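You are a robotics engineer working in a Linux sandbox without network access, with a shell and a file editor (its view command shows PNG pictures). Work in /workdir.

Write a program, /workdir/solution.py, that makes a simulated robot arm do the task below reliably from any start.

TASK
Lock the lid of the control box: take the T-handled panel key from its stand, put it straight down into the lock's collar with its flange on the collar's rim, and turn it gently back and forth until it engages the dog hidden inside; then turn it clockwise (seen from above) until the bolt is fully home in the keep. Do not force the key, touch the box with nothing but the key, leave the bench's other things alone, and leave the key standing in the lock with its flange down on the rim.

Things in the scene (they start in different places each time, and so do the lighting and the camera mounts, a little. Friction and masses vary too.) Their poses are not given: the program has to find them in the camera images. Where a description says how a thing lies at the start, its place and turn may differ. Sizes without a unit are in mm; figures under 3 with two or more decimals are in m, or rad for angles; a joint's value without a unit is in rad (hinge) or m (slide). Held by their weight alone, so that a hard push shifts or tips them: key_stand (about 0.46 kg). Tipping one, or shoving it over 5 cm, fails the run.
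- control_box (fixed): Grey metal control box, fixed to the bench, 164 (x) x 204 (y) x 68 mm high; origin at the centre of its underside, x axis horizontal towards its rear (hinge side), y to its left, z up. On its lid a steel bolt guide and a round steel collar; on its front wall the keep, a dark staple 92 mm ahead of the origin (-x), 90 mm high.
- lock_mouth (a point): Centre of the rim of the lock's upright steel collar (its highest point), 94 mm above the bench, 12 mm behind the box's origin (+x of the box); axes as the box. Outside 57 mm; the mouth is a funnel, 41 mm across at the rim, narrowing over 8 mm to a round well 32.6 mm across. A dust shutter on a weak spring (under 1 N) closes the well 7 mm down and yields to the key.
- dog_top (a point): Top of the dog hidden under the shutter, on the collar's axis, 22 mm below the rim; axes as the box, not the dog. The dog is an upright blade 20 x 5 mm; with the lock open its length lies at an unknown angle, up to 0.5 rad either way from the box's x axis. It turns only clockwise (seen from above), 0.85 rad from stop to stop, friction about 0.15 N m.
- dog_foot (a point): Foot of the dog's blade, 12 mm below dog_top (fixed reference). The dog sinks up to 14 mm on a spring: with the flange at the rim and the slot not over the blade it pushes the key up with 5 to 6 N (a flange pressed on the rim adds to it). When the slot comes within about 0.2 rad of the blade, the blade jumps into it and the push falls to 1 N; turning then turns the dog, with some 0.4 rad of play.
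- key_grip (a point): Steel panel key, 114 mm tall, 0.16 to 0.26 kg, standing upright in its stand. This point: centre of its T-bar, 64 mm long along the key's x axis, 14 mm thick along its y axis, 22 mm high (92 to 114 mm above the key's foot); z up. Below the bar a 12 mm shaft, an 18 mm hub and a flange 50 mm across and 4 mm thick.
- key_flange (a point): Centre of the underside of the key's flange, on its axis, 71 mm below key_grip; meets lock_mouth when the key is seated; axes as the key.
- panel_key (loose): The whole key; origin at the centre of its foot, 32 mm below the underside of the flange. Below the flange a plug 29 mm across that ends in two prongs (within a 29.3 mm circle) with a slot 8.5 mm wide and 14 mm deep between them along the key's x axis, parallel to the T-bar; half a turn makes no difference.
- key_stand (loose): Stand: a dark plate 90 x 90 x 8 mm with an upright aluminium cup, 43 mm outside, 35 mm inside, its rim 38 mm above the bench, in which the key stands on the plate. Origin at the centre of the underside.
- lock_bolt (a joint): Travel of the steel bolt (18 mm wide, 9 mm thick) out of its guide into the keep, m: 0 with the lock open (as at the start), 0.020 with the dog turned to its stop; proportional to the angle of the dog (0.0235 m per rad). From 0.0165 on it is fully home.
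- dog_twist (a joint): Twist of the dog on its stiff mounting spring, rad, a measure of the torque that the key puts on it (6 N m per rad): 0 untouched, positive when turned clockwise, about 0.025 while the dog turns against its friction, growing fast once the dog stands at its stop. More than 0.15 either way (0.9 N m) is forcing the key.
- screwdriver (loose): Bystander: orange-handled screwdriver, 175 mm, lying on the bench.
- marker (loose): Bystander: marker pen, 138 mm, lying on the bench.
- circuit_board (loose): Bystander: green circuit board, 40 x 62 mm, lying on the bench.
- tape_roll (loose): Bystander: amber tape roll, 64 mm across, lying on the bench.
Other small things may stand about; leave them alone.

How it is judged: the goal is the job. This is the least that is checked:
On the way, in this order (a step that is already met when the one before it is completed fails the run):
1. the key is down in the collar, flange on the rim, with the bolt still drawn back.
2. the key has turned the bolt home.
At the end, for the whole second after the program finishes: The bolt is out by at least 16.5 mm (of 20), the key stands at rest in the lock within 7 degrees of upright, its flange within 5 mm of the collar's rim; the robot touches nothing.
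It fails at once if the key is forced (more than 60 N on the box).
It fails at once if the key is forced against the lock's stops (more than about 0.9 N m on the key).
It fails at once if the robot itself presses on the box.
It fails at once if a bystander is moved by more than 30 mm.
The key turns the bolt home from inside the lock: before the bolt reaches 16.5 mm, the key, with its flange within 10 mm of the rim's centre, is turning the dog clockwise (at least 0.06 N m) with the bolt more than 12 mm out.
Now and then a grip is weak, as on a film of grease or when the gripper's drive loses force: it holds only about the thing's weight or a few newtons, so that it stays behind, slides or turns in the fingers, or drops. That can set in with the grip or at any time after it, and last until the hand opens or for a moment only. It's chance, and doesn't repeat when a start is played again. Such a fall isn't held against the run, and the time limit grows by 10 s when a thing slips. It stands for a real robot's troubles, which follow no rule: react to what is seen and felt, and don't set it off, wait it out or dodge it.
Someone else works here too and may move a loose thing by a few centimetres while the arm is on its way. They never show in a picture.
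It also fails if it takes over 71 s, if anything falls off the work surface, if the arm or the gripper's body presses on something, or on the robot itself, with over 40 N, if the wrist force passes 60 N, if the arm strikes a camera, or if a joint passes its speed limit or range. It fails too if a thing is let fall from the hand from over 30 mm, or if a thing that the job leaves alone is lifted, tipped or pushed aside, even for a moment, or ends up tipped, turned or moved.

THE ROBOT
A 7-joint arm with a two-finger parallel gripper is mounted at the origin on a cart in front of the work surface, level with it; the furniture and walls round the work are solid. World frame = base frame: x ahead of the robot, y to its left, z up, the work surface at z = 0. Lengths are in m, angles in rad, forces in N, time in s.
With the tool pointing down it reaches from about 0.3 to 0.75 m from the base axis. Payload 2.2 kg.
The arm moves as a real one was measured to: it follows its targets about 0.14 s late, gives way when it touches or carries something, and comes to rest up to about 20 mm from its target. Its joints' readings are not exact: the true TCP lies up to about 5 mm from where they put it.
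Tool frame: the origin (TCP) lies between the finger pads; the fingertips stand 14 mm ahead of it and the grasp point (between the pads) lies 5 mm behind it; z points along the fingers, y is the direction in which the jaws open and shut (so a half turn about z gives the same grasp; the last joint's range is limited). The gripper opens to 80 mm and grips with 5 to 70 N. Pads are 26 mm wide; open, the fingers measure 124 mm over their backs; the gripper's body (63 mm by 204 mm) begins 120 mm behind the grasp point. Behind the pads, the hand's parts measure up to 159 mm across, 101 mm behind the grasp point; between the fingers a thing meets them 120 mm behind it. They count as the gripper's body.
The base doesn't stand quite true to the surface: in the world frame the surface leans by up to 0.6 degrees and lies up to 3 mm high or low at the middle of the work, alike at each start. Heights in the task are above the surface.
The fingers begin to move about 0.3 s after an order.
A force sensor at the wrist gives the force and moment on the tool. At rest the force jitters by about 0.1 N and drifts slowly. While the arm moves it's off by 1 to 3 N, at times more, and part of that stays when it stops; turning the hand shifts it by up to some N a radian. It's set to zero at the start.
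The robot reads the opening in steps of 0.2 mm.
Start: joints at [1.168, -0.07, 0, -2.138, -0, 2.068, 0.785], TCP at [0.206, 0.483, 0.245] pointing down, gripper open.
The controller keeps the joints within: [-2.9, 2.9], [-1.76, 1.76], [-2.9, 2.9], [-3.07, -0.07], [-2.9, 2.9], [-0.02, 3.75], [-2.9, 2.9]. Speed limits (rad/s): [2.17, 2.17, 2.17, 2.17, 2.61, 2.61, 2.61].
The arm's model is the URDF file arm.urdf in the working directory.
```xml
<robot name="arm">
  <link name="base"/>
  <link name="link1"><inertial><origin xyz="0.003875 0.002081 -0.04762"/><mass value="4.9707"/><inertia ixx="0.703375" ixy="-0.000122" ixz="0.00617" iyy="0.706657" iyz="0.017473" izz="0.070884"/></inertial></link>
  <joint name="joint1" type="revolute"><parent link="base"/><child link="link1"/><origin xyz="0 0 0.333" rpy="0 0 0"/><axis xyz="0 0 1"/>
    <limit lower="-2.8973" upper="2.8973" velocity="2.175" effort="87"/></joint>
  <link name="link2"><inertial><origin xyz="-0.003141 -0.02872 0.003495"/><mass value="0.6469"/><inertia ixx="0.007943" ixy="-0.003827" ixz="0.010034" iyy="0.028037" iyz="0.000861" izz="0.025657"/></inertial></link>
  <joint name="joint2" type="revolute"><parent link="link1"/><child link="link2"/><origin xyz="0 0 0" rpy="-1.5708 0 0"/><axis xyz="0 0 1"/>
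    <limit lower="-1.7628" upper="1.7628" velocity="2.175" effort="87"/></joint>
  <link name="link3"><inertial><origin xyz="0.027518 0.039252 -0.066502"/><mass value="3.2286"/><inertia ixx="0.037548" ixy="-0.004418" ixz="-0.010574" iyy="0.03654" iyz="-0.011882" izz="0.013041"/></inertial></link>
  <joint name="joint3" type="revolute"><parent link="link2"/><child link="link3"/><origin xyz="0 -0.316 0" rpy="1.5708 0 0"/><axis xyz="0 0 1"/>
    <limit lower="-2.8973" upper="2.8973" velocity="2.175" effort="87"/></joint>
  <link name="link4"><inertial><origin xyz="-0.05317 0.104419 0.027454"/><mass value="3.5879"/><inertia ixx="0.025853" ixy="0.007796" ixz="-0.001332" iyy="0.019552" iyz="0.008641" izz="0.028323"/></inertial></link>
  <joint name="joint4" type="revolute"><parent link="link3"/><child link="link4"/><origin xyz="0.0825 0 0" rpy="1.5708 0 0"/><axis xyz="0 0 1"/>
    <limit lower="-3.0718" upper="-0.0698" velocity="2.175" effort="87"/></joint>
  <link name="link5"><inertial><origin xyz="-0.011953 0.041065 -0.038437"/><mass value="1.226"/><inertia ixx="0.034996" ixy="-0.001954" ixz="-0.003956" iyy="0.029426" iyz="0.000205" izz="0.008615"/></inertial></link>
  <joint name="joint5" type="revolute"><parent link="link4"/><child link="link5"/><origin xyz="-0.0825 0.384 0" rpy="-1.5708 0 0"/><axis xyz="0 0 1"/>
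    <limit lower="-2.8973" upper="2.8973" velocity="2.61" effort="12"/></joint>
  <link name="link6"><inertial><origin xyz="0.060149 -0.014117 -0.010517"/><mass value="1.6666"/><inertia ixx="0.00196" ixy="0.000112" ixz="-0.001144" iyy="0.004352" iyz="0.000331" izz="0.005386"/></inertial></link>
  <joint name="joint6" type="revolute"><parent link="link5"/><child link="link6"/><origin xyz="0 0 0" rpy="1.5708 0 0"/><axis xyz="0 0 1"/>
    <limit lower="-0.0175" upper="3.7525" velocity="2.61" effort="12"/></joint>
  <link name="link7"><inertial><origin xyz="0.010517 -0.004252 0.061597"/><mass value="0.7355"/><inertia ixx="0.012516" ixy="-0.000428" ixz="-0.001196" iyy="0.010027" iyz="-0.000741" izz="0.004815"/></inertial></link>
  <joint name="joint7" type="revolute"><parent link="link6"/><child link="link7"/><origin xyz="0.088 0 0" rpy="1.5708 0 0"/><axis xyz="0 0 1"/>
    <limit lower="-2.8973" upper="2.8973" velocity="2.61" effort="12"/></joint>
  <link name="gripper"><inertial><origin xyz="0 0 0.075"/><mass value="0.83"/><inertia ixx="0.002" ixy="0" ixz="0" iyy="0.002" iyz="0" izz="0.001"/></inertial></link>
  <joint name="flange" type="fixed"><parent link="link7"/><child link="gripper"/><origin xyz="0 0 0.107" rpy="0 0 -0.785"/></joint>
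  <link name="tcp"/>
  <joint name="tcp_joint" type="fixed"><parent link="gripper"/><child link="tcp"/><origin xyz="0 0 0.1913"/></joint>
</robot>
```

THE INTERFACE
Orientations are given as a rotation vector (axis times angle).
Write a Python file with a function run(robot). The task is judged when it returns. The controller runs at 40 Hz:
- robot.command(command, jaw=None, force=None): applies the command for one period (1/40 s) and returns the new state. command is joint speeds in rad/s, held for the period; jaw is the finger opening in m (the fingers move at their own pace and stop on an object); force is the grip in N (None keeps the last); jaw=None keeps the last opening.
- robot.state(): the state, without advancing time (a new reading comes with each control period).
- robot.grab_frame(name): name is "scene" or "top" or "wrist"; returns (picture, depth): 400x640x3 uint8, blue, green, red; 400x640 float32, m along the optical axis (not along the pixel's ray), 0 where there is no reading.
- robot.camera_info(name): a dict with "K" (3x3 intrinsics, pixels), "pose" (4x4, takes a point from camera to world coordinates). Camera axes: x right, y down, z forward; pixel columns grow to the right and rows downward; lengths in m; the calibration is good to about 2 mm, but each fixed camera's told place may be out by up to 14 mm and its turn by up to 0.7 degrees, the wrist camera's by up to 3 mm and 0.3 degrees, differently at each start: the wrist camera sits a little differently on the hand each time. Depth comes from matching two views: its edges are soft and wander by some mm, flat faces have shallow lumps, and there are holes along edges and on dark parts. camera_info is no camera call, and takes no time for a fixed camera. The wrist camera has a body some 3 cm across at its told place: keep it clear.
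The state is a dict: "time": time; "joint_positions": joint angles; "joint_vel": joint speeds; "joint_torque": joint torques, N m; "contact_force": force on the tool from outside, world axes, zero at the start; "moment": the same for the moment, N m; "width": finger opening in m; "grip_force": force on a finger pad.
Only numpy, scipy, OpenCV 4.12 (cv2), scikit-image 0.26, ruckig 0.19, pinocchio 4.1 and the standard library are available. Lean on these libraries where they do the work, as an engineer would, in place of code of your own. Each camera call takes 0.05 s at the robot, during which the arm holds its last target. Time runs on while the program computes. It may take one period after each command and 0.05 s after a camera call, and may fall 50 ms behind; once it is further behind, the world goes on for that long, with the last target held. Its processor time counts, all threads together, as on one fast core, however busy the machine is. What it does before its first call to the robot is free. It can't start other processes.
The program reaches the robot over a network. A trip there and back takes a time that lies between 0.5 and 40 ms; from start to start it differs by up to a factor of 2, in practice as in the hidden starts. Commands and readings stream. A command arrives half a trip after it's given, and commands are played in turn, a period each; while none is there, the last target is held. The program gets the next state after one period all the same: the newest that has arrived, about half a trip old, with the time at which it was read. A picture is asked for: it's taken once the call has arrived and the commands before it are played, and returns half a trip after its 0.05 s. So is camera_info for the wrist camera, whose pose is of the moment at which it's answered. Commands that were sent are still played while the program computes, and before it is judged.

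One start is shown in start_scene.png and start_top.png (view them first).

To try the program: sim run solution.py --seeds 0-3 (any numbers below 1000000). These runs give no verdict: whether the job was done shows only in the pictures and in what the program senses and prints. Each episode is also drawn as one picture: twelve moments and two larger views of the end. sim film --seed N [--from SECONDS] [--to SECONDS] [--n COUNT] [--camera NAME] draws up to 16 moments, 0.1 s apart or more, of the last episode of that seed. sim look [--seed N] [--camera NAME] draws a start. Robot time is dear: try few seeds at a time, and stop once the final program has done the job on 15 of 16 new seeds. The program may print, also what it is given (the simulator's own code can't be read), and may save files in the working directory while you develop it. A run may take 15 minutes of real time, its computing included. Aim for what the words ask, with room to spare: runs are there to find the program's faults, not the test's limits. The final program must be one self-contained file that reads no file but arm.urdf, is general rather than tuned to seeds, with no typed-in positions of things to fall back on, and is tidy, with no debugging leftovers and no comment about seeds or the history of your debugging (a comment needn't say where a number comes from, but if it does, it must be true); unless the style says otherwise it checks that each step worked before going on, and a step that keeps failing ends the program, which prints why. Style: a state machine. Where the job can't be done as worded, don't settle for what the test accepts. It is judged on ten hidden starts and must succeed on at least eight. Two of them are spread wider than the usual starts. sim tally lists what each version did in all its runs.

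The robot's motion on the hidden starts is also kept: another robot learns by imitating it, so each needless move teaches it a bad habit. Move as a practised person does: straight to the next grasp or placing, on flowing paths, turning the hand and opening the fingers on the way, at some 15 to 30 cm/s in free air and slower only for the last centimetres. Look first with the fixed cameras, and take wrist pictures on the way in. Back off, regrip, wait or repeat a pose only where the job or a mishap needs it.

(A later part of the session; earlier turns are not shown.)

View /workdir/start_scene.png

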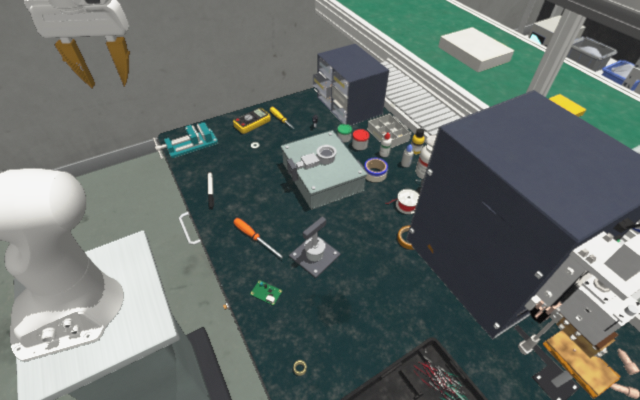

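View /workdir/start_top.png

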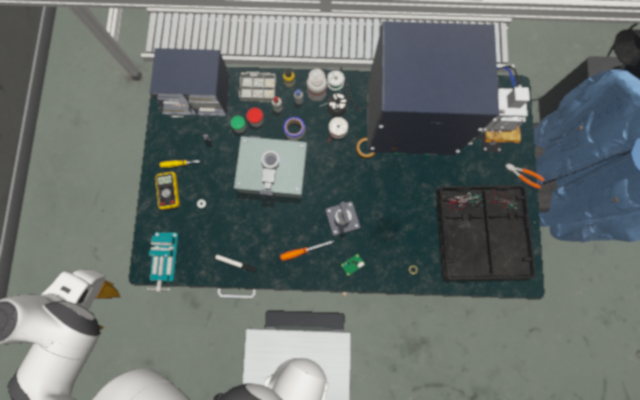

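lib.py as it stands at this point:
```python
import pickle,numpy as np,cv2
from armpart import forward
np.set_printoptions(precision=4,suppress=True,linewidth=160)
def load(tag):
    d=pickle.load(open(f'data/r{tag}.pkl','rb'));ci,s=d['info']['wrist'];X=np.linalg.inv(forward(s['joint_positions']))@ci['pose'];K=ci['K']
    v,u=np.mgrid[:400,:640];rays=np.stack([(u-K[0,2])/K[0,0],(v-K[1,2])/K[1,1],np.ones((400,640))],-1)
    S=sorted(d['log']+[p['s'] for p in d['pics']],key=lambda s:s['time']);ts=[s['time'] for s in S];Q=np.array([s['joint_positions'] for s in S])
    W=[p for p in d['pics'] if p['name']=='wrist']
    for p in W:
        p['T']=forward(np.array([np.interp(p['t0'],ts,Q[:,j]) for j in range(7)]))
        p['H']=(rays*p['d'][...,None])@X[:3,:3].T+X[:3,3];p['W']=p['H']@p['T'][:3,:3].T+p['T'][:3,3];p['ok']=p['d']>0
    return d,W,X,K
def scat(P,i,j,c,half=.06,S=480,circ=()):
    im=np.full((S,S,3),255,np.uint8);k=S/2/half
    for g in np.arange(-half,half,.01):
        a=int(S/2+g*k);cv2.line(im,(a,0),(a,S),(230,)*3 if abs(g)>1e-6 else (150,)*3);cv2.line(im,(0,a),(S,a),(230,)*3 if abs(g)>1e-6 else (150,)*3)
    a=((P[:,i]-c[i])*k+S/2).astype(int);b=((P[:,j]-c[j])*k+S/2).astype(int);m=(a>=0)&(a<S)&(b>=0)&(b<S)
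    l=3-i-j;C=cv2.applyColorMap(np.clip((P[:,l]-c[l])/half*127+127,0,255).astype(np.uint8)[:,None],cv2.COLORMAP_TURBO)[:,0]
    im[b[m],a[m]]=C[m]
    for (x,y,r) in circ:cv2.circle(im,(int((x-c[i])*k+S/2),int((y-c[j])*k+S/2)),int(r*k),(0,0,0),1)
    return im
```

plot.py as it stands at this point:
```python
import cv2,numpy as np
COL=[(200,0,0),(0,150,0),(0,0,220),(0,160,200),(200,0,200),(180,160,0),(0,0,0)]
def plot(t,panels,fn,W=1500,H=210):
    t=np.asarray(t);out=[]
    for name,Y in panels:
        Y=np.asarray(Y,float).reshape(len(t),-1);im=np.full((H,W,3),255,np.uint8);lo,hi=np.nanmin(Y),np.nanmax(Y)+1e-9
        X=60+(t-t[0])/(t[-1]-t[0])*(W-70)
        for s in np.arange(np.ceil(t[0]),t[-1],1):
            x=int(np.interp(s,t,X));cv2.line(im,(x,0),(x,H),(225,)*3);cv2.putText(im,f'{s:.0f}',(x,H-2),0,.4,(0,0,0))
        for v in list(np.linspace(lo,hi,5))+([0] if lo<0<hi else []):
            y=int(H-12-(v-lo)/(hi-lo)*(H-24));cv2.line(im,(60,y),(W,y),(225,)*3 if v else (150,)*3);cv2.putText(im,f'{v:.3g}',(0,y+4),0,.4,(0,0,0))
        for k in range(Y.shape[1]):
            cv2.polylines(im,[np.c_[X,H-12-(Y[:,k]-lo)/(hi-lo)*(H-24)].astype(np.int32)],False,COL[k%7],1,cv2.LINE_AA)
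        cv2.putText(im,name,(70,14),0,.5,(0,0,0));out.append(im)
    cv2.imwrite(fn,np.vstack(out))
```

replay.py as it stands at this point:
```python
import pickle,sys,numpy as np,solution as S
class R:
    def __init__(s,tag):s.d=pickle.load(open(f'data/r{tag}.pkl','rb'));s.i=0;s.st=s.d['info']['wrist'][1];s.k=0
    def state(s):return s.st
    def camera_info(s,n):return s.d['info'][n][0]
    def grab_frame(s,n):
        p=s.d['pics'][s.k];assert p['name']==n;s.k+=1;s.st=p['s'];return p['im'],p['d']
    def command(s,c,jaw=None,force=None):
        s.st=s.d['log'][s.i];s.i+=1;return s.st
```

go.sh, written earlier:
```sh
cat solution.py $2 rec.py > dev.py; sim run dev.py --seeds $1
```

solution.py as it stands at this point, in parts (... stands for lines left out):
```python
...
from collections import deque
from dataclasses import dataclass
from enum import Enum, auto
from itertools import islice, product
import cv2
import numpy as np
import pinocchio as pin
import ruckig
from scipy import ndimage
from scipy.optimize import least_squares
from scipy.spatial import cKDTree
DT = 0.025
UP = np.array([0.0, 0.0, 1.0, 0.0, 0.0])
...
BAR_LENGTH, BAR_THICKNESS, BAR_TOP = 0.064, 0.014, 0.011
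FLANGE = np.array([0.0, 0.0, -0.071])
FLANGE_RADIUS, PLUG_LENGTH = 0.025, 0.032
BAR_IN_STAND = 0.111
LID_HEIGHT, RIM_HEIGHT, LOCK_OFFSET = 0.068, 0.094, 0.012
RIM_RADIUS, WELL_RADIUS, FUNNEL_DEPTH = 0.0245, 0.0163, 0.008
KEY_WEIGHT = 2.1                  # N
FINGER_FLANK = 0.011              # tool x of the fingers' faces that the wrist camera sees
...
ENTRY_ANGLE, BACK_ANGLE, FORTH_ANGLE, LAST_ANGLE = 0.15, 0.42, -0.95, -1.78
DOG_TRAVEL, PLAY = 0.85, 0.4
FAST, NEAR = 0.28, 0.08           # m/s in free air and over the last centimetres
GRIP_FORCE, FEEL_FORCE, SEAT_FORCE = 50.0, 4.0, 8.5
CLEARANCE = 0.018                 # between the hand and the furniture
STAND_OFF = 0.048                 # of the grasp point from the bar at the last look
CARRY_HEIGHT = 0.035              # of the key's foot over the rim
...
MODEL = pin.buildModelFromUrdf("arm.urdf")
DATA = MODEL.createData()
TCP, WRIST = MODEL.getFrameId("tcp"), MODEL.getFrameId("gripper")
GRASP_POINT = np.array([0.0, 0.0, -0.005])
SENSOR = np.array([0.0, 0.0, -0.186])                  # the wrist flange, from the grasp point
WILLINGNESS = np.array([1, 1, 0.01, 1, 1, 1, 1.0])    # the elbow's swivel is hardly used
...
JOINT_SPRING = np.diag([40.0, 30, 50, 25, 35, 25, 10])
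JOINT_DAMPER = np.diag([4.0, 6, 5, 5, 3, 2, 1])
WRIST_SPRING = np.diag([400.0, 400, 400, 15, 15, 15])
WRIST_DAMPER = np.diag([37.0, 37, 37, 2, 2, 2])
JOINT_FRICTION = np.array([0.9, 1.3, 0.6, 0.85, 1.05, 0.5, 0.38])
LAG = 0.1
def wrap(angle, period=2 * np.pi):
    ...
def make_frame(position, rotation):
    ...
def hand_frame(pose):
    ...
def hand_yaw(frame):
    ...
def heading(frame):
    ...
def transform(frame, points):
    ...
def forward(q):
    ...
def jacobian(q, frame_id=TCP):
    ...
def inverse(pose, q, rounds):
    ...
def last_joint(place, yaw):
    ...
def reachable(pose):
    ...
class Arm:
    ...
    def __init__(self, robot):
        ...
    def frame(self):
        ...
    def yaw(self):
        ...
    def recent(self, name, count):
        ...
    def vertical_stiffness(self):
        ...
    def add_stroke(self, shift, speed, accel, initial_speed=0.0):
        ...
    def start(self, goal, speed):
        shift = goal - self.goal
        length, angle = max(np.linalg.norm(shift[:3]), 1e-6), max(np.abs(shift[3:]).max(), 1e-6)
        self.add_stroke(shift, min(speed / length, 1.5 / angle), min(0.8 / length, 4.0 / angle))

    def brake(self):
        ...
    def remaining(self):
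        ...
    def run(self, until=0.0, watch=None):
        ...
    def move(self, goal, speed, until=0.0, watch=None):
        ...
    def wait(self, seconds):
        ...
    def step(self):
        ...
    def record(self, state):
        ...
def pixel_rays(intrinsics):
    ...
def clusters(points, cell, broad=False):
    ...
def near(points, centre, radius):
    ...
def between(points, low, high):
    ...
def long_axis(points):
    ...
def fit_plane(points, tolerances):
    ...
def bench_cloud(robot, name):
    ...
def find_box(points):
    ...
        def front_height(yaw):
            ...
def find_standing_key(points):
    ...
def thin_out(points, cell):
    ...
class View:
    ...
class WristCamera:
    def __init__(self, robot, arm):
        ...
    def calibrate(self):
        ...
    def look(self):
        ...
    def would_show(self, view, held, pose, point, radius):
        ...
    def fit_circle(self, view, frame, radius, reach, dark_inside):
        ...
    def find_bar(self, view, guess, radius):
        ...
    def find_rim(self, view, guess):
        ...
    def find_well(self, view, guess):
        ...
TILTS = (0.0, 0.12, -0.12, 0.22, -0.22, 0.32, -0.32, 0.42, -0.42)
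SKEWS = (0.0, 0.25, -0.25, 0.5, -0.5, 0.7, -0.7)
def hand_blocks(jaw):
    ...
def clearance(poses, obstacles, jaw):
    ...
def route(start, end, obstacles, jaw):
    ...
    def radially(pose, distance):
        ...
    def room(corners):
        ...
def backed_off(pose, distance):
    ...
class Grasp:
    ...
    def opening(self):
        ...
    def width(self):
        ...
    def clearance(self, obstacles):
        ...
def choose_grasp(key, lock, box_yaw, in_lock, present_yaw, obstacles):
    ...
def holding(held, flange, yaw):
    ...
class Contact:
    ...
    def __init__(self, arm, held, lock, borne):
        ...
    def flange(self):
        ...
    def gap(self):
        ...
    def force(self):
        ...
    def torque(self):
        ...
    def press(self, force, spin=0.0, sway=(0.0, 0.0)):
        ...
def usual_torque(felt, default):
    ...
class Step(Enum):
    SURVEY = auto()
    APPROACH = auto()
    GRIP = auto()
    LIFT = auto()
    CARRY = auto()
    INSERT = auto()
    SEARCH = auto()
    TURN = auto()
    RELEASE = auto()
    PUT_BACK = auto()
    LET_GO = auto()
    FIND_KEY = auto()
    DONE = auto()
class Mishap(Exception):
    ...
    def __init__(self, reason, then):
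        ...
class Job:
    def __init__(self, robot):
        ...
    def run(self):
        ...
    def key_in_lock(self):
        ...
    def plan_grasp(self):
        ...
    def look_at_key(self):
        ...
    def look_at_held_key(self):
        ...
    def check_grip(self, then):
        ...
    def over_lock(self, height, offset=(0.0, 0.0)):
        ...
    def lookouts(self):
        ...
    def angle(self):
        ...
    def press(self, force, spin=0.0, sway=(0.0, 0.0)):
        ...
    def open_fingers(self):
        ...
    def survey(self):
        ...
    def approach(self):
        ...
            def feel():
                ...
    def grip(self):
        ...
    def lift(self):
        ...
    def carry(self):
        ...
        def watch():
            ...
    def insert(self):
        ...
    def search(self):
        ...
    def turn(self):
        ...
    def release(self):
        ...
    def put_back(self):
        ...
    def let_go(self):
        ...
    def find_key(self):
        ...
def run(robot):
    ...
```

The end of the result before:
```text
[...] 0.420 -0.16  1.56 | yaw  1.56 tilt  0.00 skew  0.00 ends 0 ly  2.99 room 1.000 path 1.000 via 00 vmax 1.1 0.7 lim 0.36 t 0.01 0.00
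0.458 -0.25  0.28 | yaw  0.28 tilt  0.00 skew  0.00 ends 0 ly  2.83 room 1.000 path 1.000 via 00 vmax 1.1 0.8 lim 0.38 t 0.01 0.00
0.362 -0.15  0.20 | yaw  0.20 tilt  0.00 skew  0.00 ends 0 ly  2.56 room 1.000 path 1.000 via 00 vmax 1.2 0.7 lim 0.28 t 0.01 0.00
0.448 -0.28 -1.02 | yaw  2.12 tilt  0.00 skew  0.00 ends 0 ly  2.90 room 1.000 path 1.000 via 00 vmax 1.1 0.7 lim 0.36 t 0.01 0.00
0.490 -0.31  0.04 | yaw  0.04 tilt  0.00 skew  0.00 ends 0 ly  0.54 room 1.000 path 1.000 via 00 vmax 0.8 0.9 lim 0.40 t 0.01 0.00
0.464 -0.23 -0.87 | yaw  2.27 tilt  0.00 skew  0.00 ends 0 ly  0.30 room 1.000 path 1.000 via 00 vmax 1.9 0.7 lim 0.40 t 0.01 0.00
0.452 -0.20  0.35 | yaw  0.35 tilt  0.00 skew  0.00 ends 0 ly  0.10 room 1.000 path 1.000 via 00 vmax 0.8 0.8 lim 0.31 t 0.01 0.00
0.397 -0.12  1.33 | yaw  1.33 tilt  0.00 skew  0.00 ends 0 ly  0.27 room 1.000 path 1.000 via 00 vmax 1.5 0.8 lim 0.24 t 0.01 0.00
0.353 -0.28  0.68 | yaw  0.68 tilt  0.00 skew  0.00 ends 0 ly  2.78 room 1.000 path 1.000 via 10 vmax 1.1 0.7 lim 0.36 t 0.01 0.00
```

```bash
cd /workdir; python3 - <<'E'
s=open('solution.py').read()
s=s.replace('''        length, angle = max(np.linalg.norm(shift[:3]), 1e-6), max(np.abs(shift[3:]).max(), 1e-6)
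''','''        twist = last_joint(goal, goal[3]) - last_joint(self.goal, self.goal[3])
        length, angle = max(np.linalg.norm(shift[:3]), 1e-6), max(*np.abs(shift[3:]), abs(twist), 1e-6)
''')
open('solution.py','w').write(s)
E
sh go.sh 3,4,5,8
```

```text
seed 3: ran (18.52 s, 0.12 s of it while the program computed)
  peaks (forces smoothed over 0.04 s; joint_speed as a share of its limit): {'wrist_N': 8.9, 'joint_speed': 0.49}
  printed:
      0.0 s  SURVEY
       survey [ 0.622 -0.05   0.094] 0.041 [ 0.661 -0.285  0.111] 1760
      0.2 s  APPROACH
       grasp Grasp(pose=array([ 0.66087734, -0.28526632,  0.111     ,  0.43629632, -0.42      ]), by_ends=False, skew=-0.25, lock_yaw=np.float64(0.04100883272750433), room=np.float64(0.028863774395883078))
       key [ 0.6573 -0.2828  0.1124] -2.523 [0.005 0.004] 0.0583 [-0.0028  0.0006  0.    ]
       key [ 0.6579 -0.283   0.1123] -2.513 [0.005 0.004] 0.0591 [ 0.0001 -0.0017  0.    ]
      4.7 s  GRIP
      5.5 s  LIFT
       held [ 0.2 -0.2 -2.3] [ 0.411 -0.002 -0.912] [-0.912  0.012 -0.411] 0.0599
      5.9 s  CARRY
       lookout [-0.024 -0.076] []
       held [ 0.2  0.1 -2.3] [ 0.411 -0.002 -0.911] [-0.911  0.005 -0.411] 0.0595
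       circle 0.0163 1.0 1.39 0.33 [0.5  1.25]
       rim [ 0.6234395  -0.04704359  0.09361231] well [ 0.6239395  -0.04579359  0.09361231]
      8.2 s  INSERT
       caught 0.0245 [ 0.0016 -0.0023  0.0245]
       freed 1.0500000000000003 0.0215 [0.0004 0.0034 0.0215]
       seated 0.0009 [ 0.0013 -0.0011  0.0009]
     10.8 s  SEARCH
       engaged -1 -0.6437416487449358 0.14856041905114709 0.0581349197621101
     13.5 s  TURN
       stop -1.5936573042904913 0.9499156555455556 0.35377898569937144 0.12634496688518468
     15.7 s  RELEASE
       key [ 0.626  -0.0441  0.1653] 1.769 [0.007 0.004] 0.0587 [0. 0. 0.]
       final gap 0.0007217163205418403
    The bolt is home and the key stands in the lock.
    log 74708
seed 4: ran (17.91 s, 0.12 s of it while the program computed)
  peaks (forces smoothed over 0.04 s; joint_speed as a share of its limit): {'wrist_N': 6.44, 'joint_speed': 0.39}
  printed:
      0.0 s  SURVEY
       survey [0.611 0.108 0.094] -0.244 [ 0.674 -0.208  0.111] 2149
      0.2 s  APPROACH
       grasp Grasp(pose=array([ 0.67400002, -0.20794106,  0.111     ,  2.68588919,  0.22      ]), by_ends=False, skew=0.0, lock_yaw=np.float64(2.897722265460302), room=np.float64(0.019402360522310425))
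       key [ 0.6959 -0.2088  0.1099] 2.786 [-0.015  0.006] 0.0702 [0.0108 0.001  0.    ]
       grasp Grasp(pose=array([ 0.69588929, -0.20875997,  0.10986335,  2.78621086,  0.22      ]), by_ends=False, skew=0.0, lock_yaw=np.float64(2.8977222654603025), room=np.float64(0.010876576970186472))
       key [ 0.6958 -0.2092  0.11  ] 2.817 [-0.015  0.006] 0.0685 [-0.0007 -0.0003  0.    ]
      5.0 s  GRIP
      5.8 s  LIFT
       circle 0.025 0.82 0.75 0.2 [2.5  0.25]
       held [ 4.5 -0.5 -1.8] [-0.187 -0.    -0.982] [ 0.982  0.005 -0.187] 0.0664
      6.2 s  CARRY
       lookout [ 0.029 -0.018] []
       circle 0.025 0.85 1.01 0.4 [-0.75  0.  ]
       held [ 4.5 -0.1 -1.9] [-0.191 -0.    -0.982] [ 0.982 -0.001 -0.191] 0.0599
       circle 0.0163 1.0 1.39 0.37 [0.25 0.  ]
       rim [0.62858868 0.10395757 0.0904368 ] well [0.62883868 0.10395757 0.0904368 ]
      8.6 s  INSERT
       caught 0.0101 [0.0005 0.0009 0.0101]
       freed 0.325 0.0066 [0.0009 0.001  0.0066]
       seated 0.0009 [0.0007 0.0011 0.0009]
     10.3 s  SEARCH
       engaged -1 -0.6043092883708252 0.20725423008565977 0.09329099989691134
     12.9 s  TURN
       stop -1.5433962113044577 0.9390869229336325 0.44250373066765264 0.2334690200113927
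     15.1 s  RELEASE
       key [0.6275 0.1036 0.1622] 1.525 [0.005 0.009] 0.0596 [0. 0. 0.]
       final gap 0.0008165123094055898
    The bolt is home and the key stands in the lock.
    log 37509
seed 5: ran (16.45 s)
  peaks (forces smoothed over 0.04 s; joint_speed as a share of its limit): {'wrist_N': 9.23, 'joint_speed': 0.63}
  printed:
      0.0 s  SURVEY
       survey [0.594 0.077 0.094] -0.403 [ 0.413 -0.104  0.111] 2054
      0.2 s  APPROACH
       grasp Grasp(pose=array([ 0.41342158, -0.1035105 ,  0.111     ,  3.30562455,  0.        ]), by_ends=False, skew=0.0, lock_yaw=np.float64(2.739039343225558), room=np.float64(1.0))
       key [ 0.414  -0.0974  0.1069] -3.067 [-0.007 -0.001] 0.06 [0. 0. 0.]
       key [ 0.4138 -0.0975  0.1078] -3.082 [-0.011 -0.001] 0.0595 [0. 0. 0.]
      3.8 s  GRIP
      4.6 s  LIFT
       circle 0.025 0.61 0.97 0.34 [0.   0.25]
       held [ 0.1 -0.2 -0.6] [ 0.017 -0.001 -1.   ] [1.    0.005 0.017] 0.06
      5.0 s  CARRY
       lookout [-0.017 -0.057] []
       circle 0.025 0.61 1.27 0.48 [0.  0.5]
       held [ 0.1 -0.4 -0.5] [ 0.017 -0.001 -1.   ] [1.    0.001 0.017] 0.0597
       circle 0.0163 1.0 1.62 0.45 [ 0.25 -0.25]
       rim [0.60090008 0.07816215 0.08944517] well [0.60115008 0.07791215 0.08944517]
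      7.3 s  INSERT
       seated 0.0015 [ 0.0012 -0.0009  0.0015]
      8.7 s  SEARCH
       engaged -1 -0.700544669276316 0.25417533362178557 0.14952486364247586
     11.5 s  TURN
       stop -1.6320236281834342 0.9314789589071182 0.5160834884776035 0.29843349899447935
     13.6 s  RELEASE
       key [0.6002 0.0771 0.1618] 1.284 [0.003 0.004] 0.0597 [0. 0. 0.]
       final gap 0.0013450914558330446
    The bolt is home and the key stands in the lock.
    log 06373
seed 8: ran (16.47 s)
  peaks (forces smoothed over 0.04 s; joint_speed as a share of its limit): {'wrist_N': 8.61, 'joint_speed': 0.42}
  printed:
      0.0 s  SURVEY
       survey [0.46  0.096 0.094] 0.006 [ 0.395 -0.296  0.111] 1976
      0.2 s  APPROACH
       grasp Grasp(pose=array([ 0.39536961, -0.29593195,  0.111     ,  1.76479692,  0.        ]), by_ends=False, skew=0.0, lock_yaw=np.float64(3.1470990959655065), room=np.float64(1.0))
       key [ 0.3946 -0.2877  0.1103] 1.849 [-0.003  0.012] 0.0599 [0. 0. 0.]
       key [ 0.3941 -0.2871  0.1104] 1.85 [-0.003  0.011] 0.0597 [0. 0. 0.]
      4.3 s  GRIP
      5.0 s  LIFT
       circle 0.025 0.62 0.96 0.37 [0. 0.]
       held [ 0.5 -0.  -1.4] [ 0.021 -0.002 -1.   ] [1.    0.017 0.021] 0.0602
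      5.5 s  CARRY
       lookout [ 0.028 -0.036] []
       circle 0.025 0.62 1.06 0.44 [-0.25 -0.25]
       held [ 0.4  0.1 -1.4] [ 0.019 -0.002 -1.   ] [1.    0.02  0.019] 0.06
       circle 0.0163 1.0 1.3 0.33 [-0.25  1.25]
       rim [0.4635592  0.10391225 0.0909868 ] well [0.4633092  0.10516225 0.0909868 ]
      8.2 s  INSERT
       seated 0.0012 [-0.0006 -0.0002  0.0012]
      9.6 s  SEARCH
       engaged 1 0.1663800234967785 0.14547496221197306 0.06
      9.8 s  TURN
       stop -1.329708293564961 1.0960883170617395 0.35644704226789165 0.15093413453031382
     13.6 s  RELEASE
       key [0.4633 0.1034 0.1628] 1.996 [-0.003  0.01 ] 0.0603 [0. 0. 0.]
       final gap 0.0007908692077327889
    The bolt is home and the key stands in the lock.
    log 93326
seed 3 drawn, picture: /workdir/pics/film_30_3.png
seed 4 drawn, picture: /workdir/pics/film_30_4.png
seed 5 drawn, picture: /workdir/pics/film_30_5.png
seed 8 drawn, picture: /workdir/pics/film_30_8.png
4 run
```

```bash
cd /workdir; cat > tq.py <<'E'
from lib import *
import sys
from plot import plot
import solution as S
out=[]
for tag,t0 in zip(sys.argv[1::2],sys.argv[2::2]):
    log=[l for l in pickle.load(open(f'data/r{tag}.pkl','rb'))['log'] if l['time']>float(t0)]
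    g=lambda k:np.array([l[k] for l in log]);T=np.array([forward(q) for q in g('joint_positions')]);t=g('time')
    line=-.186*T[:,:3,2]+[0,0,.087];M=(g('moment')*line).sum(1)/line[:,2];yaw=np.unwrap([S.hand_yaw(a) for a in T])
    plot(t,[(tag+' M, Mz, tau7',np.c_[M-M[0],g('moment')[:,2]-g('moment')[0,2],g('joint_torque')[:,6]]),('Mx My yaw Fz/10',np.c_[g('moment')[:,:2]-g('moment')[0,:2],yaw-yaw[0],g('contact_force')[:,2]/10])],'pics/p.png',H=220);out.append(cv2.imread('pics/p.png'))
cv2.imwrite('pics/p.png',np.vstack(out))
E
python3 tq.py 06373 7.2 93326 8.1 74708 8.1 37509 8.5
```

View /workdir/pics/p.png

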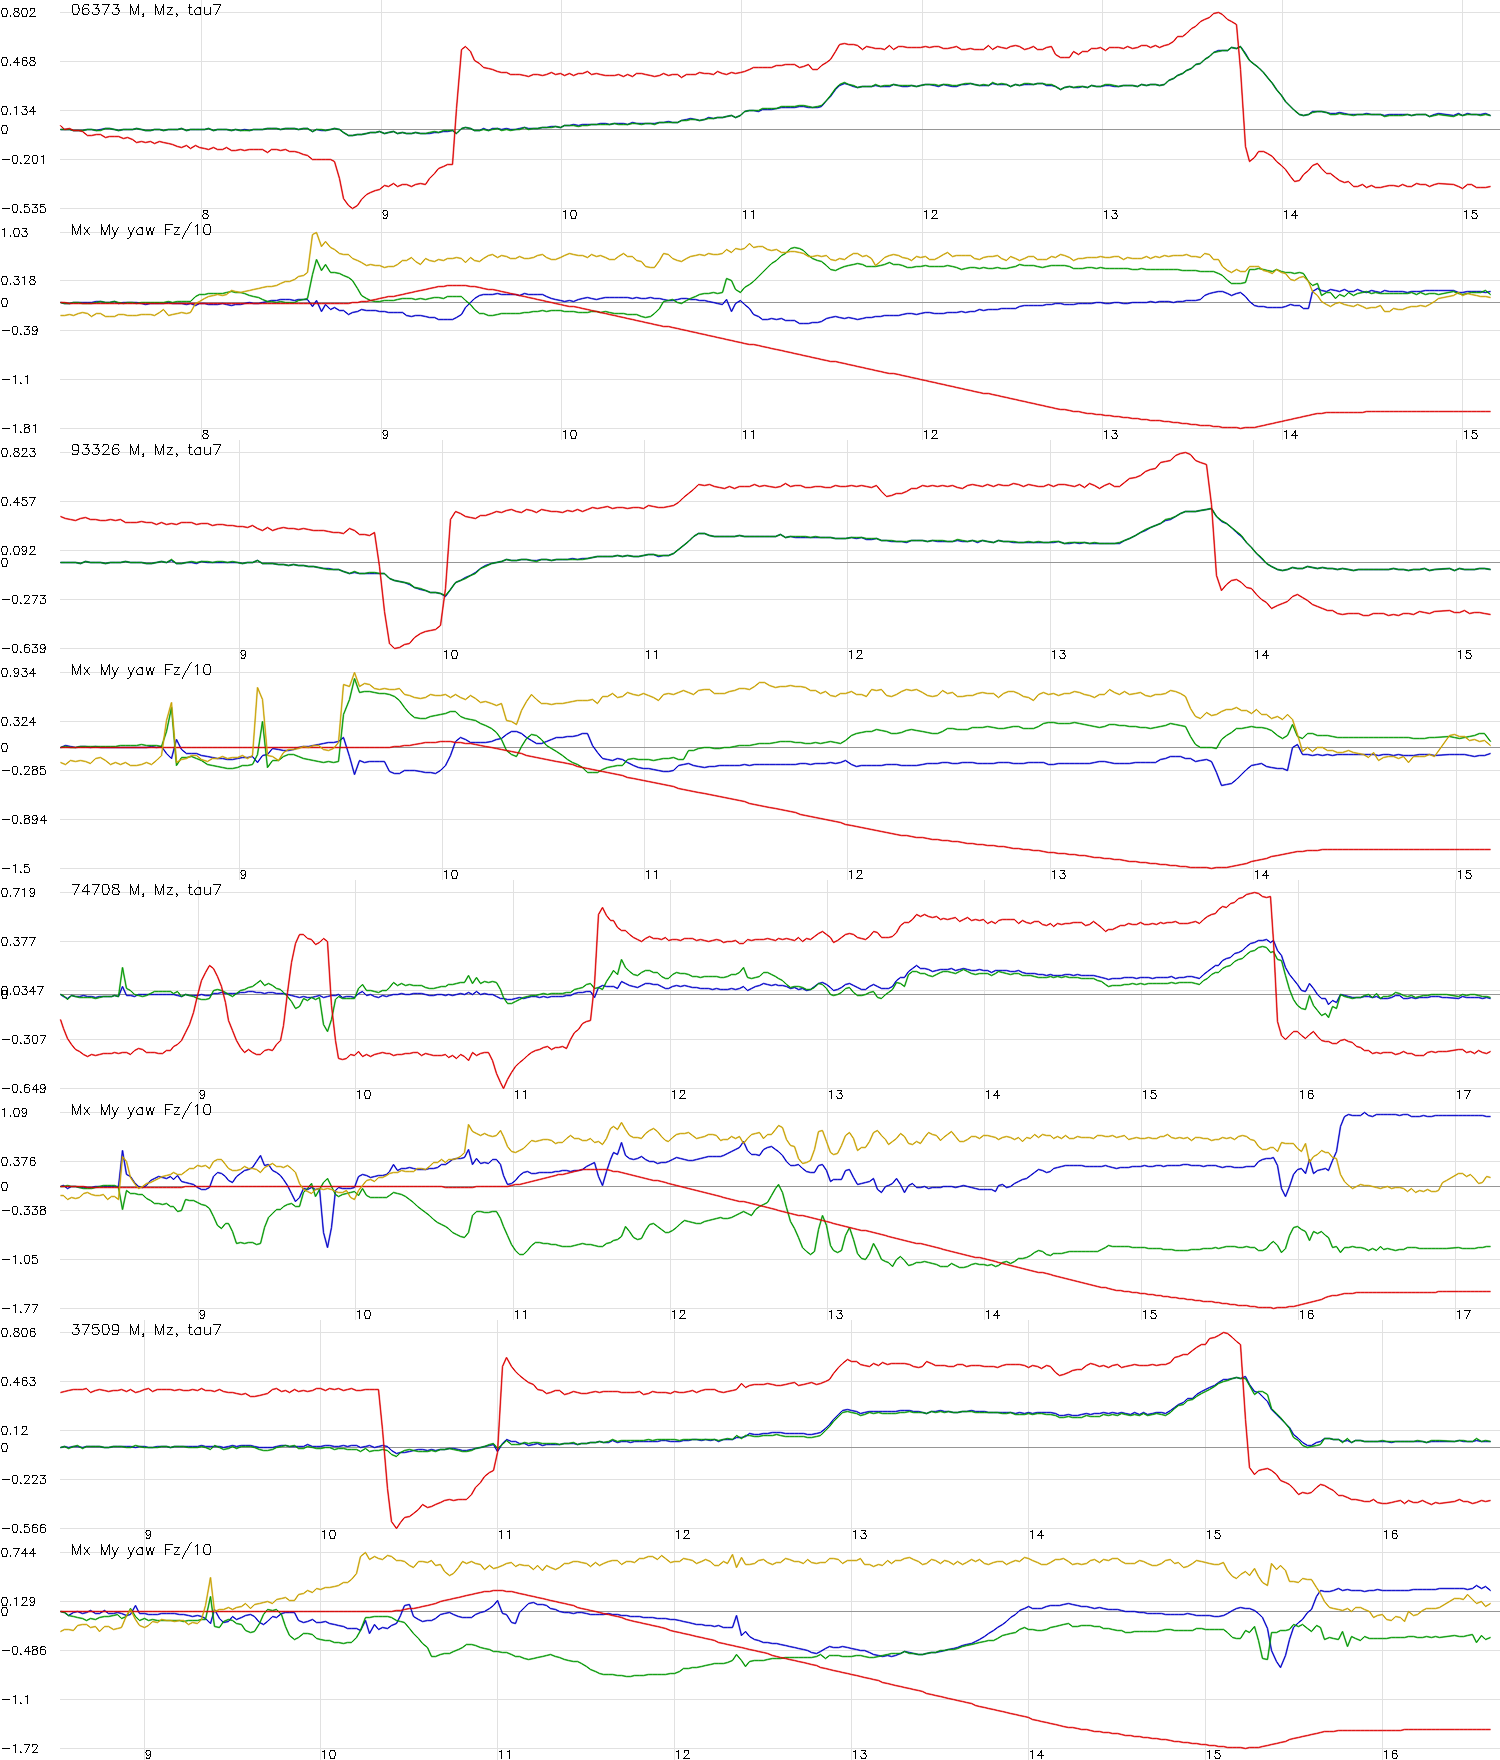

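```bash
cd /workdir; cat > a13.py <<'E'
from replay import *
from plot import plot
import cv2,io,contextlib
out=[]
for tag in('74708','06373','93326','37509'):
  with contextlib.redirect_stdout(io.StringIO()):
    j=S.Job(R(tag));j.survey();j.approach();j.grip();j.lift();L=[];st=j.arm.step
    def step():
        st();a=j.arm;f=np.r_[0,0,-.103];L.append((a.state['time'],S.transform(a.frame@j.held,f),S.transform(S.forward(a.q_due)@j.held,f),a.state['joint_positions']-a.q_due))
    j.arm.step=step;j.carry();j.insert()
  L=L[-130:];t=[l[0] for l in L];A=np.array([l[1] for l in L]);B=np.array([l[2] for l in L])
  plot(t,[(tag+' foot-due xyz; foot-lock (clipped) xy, z/5',np.clip(np.c_[A-B,(A-j.lock)*[1,1,.2]]*1e3,-7,7)),('q err',[l[3] for l in L])],'pics/p.png',H=220);out.append(cv2.imread('pics/p.png'))
cv2.imwrite('pics/p.png',np.vstack(out))
E
python3 a13.py
```

View /workdir/pics/p.png

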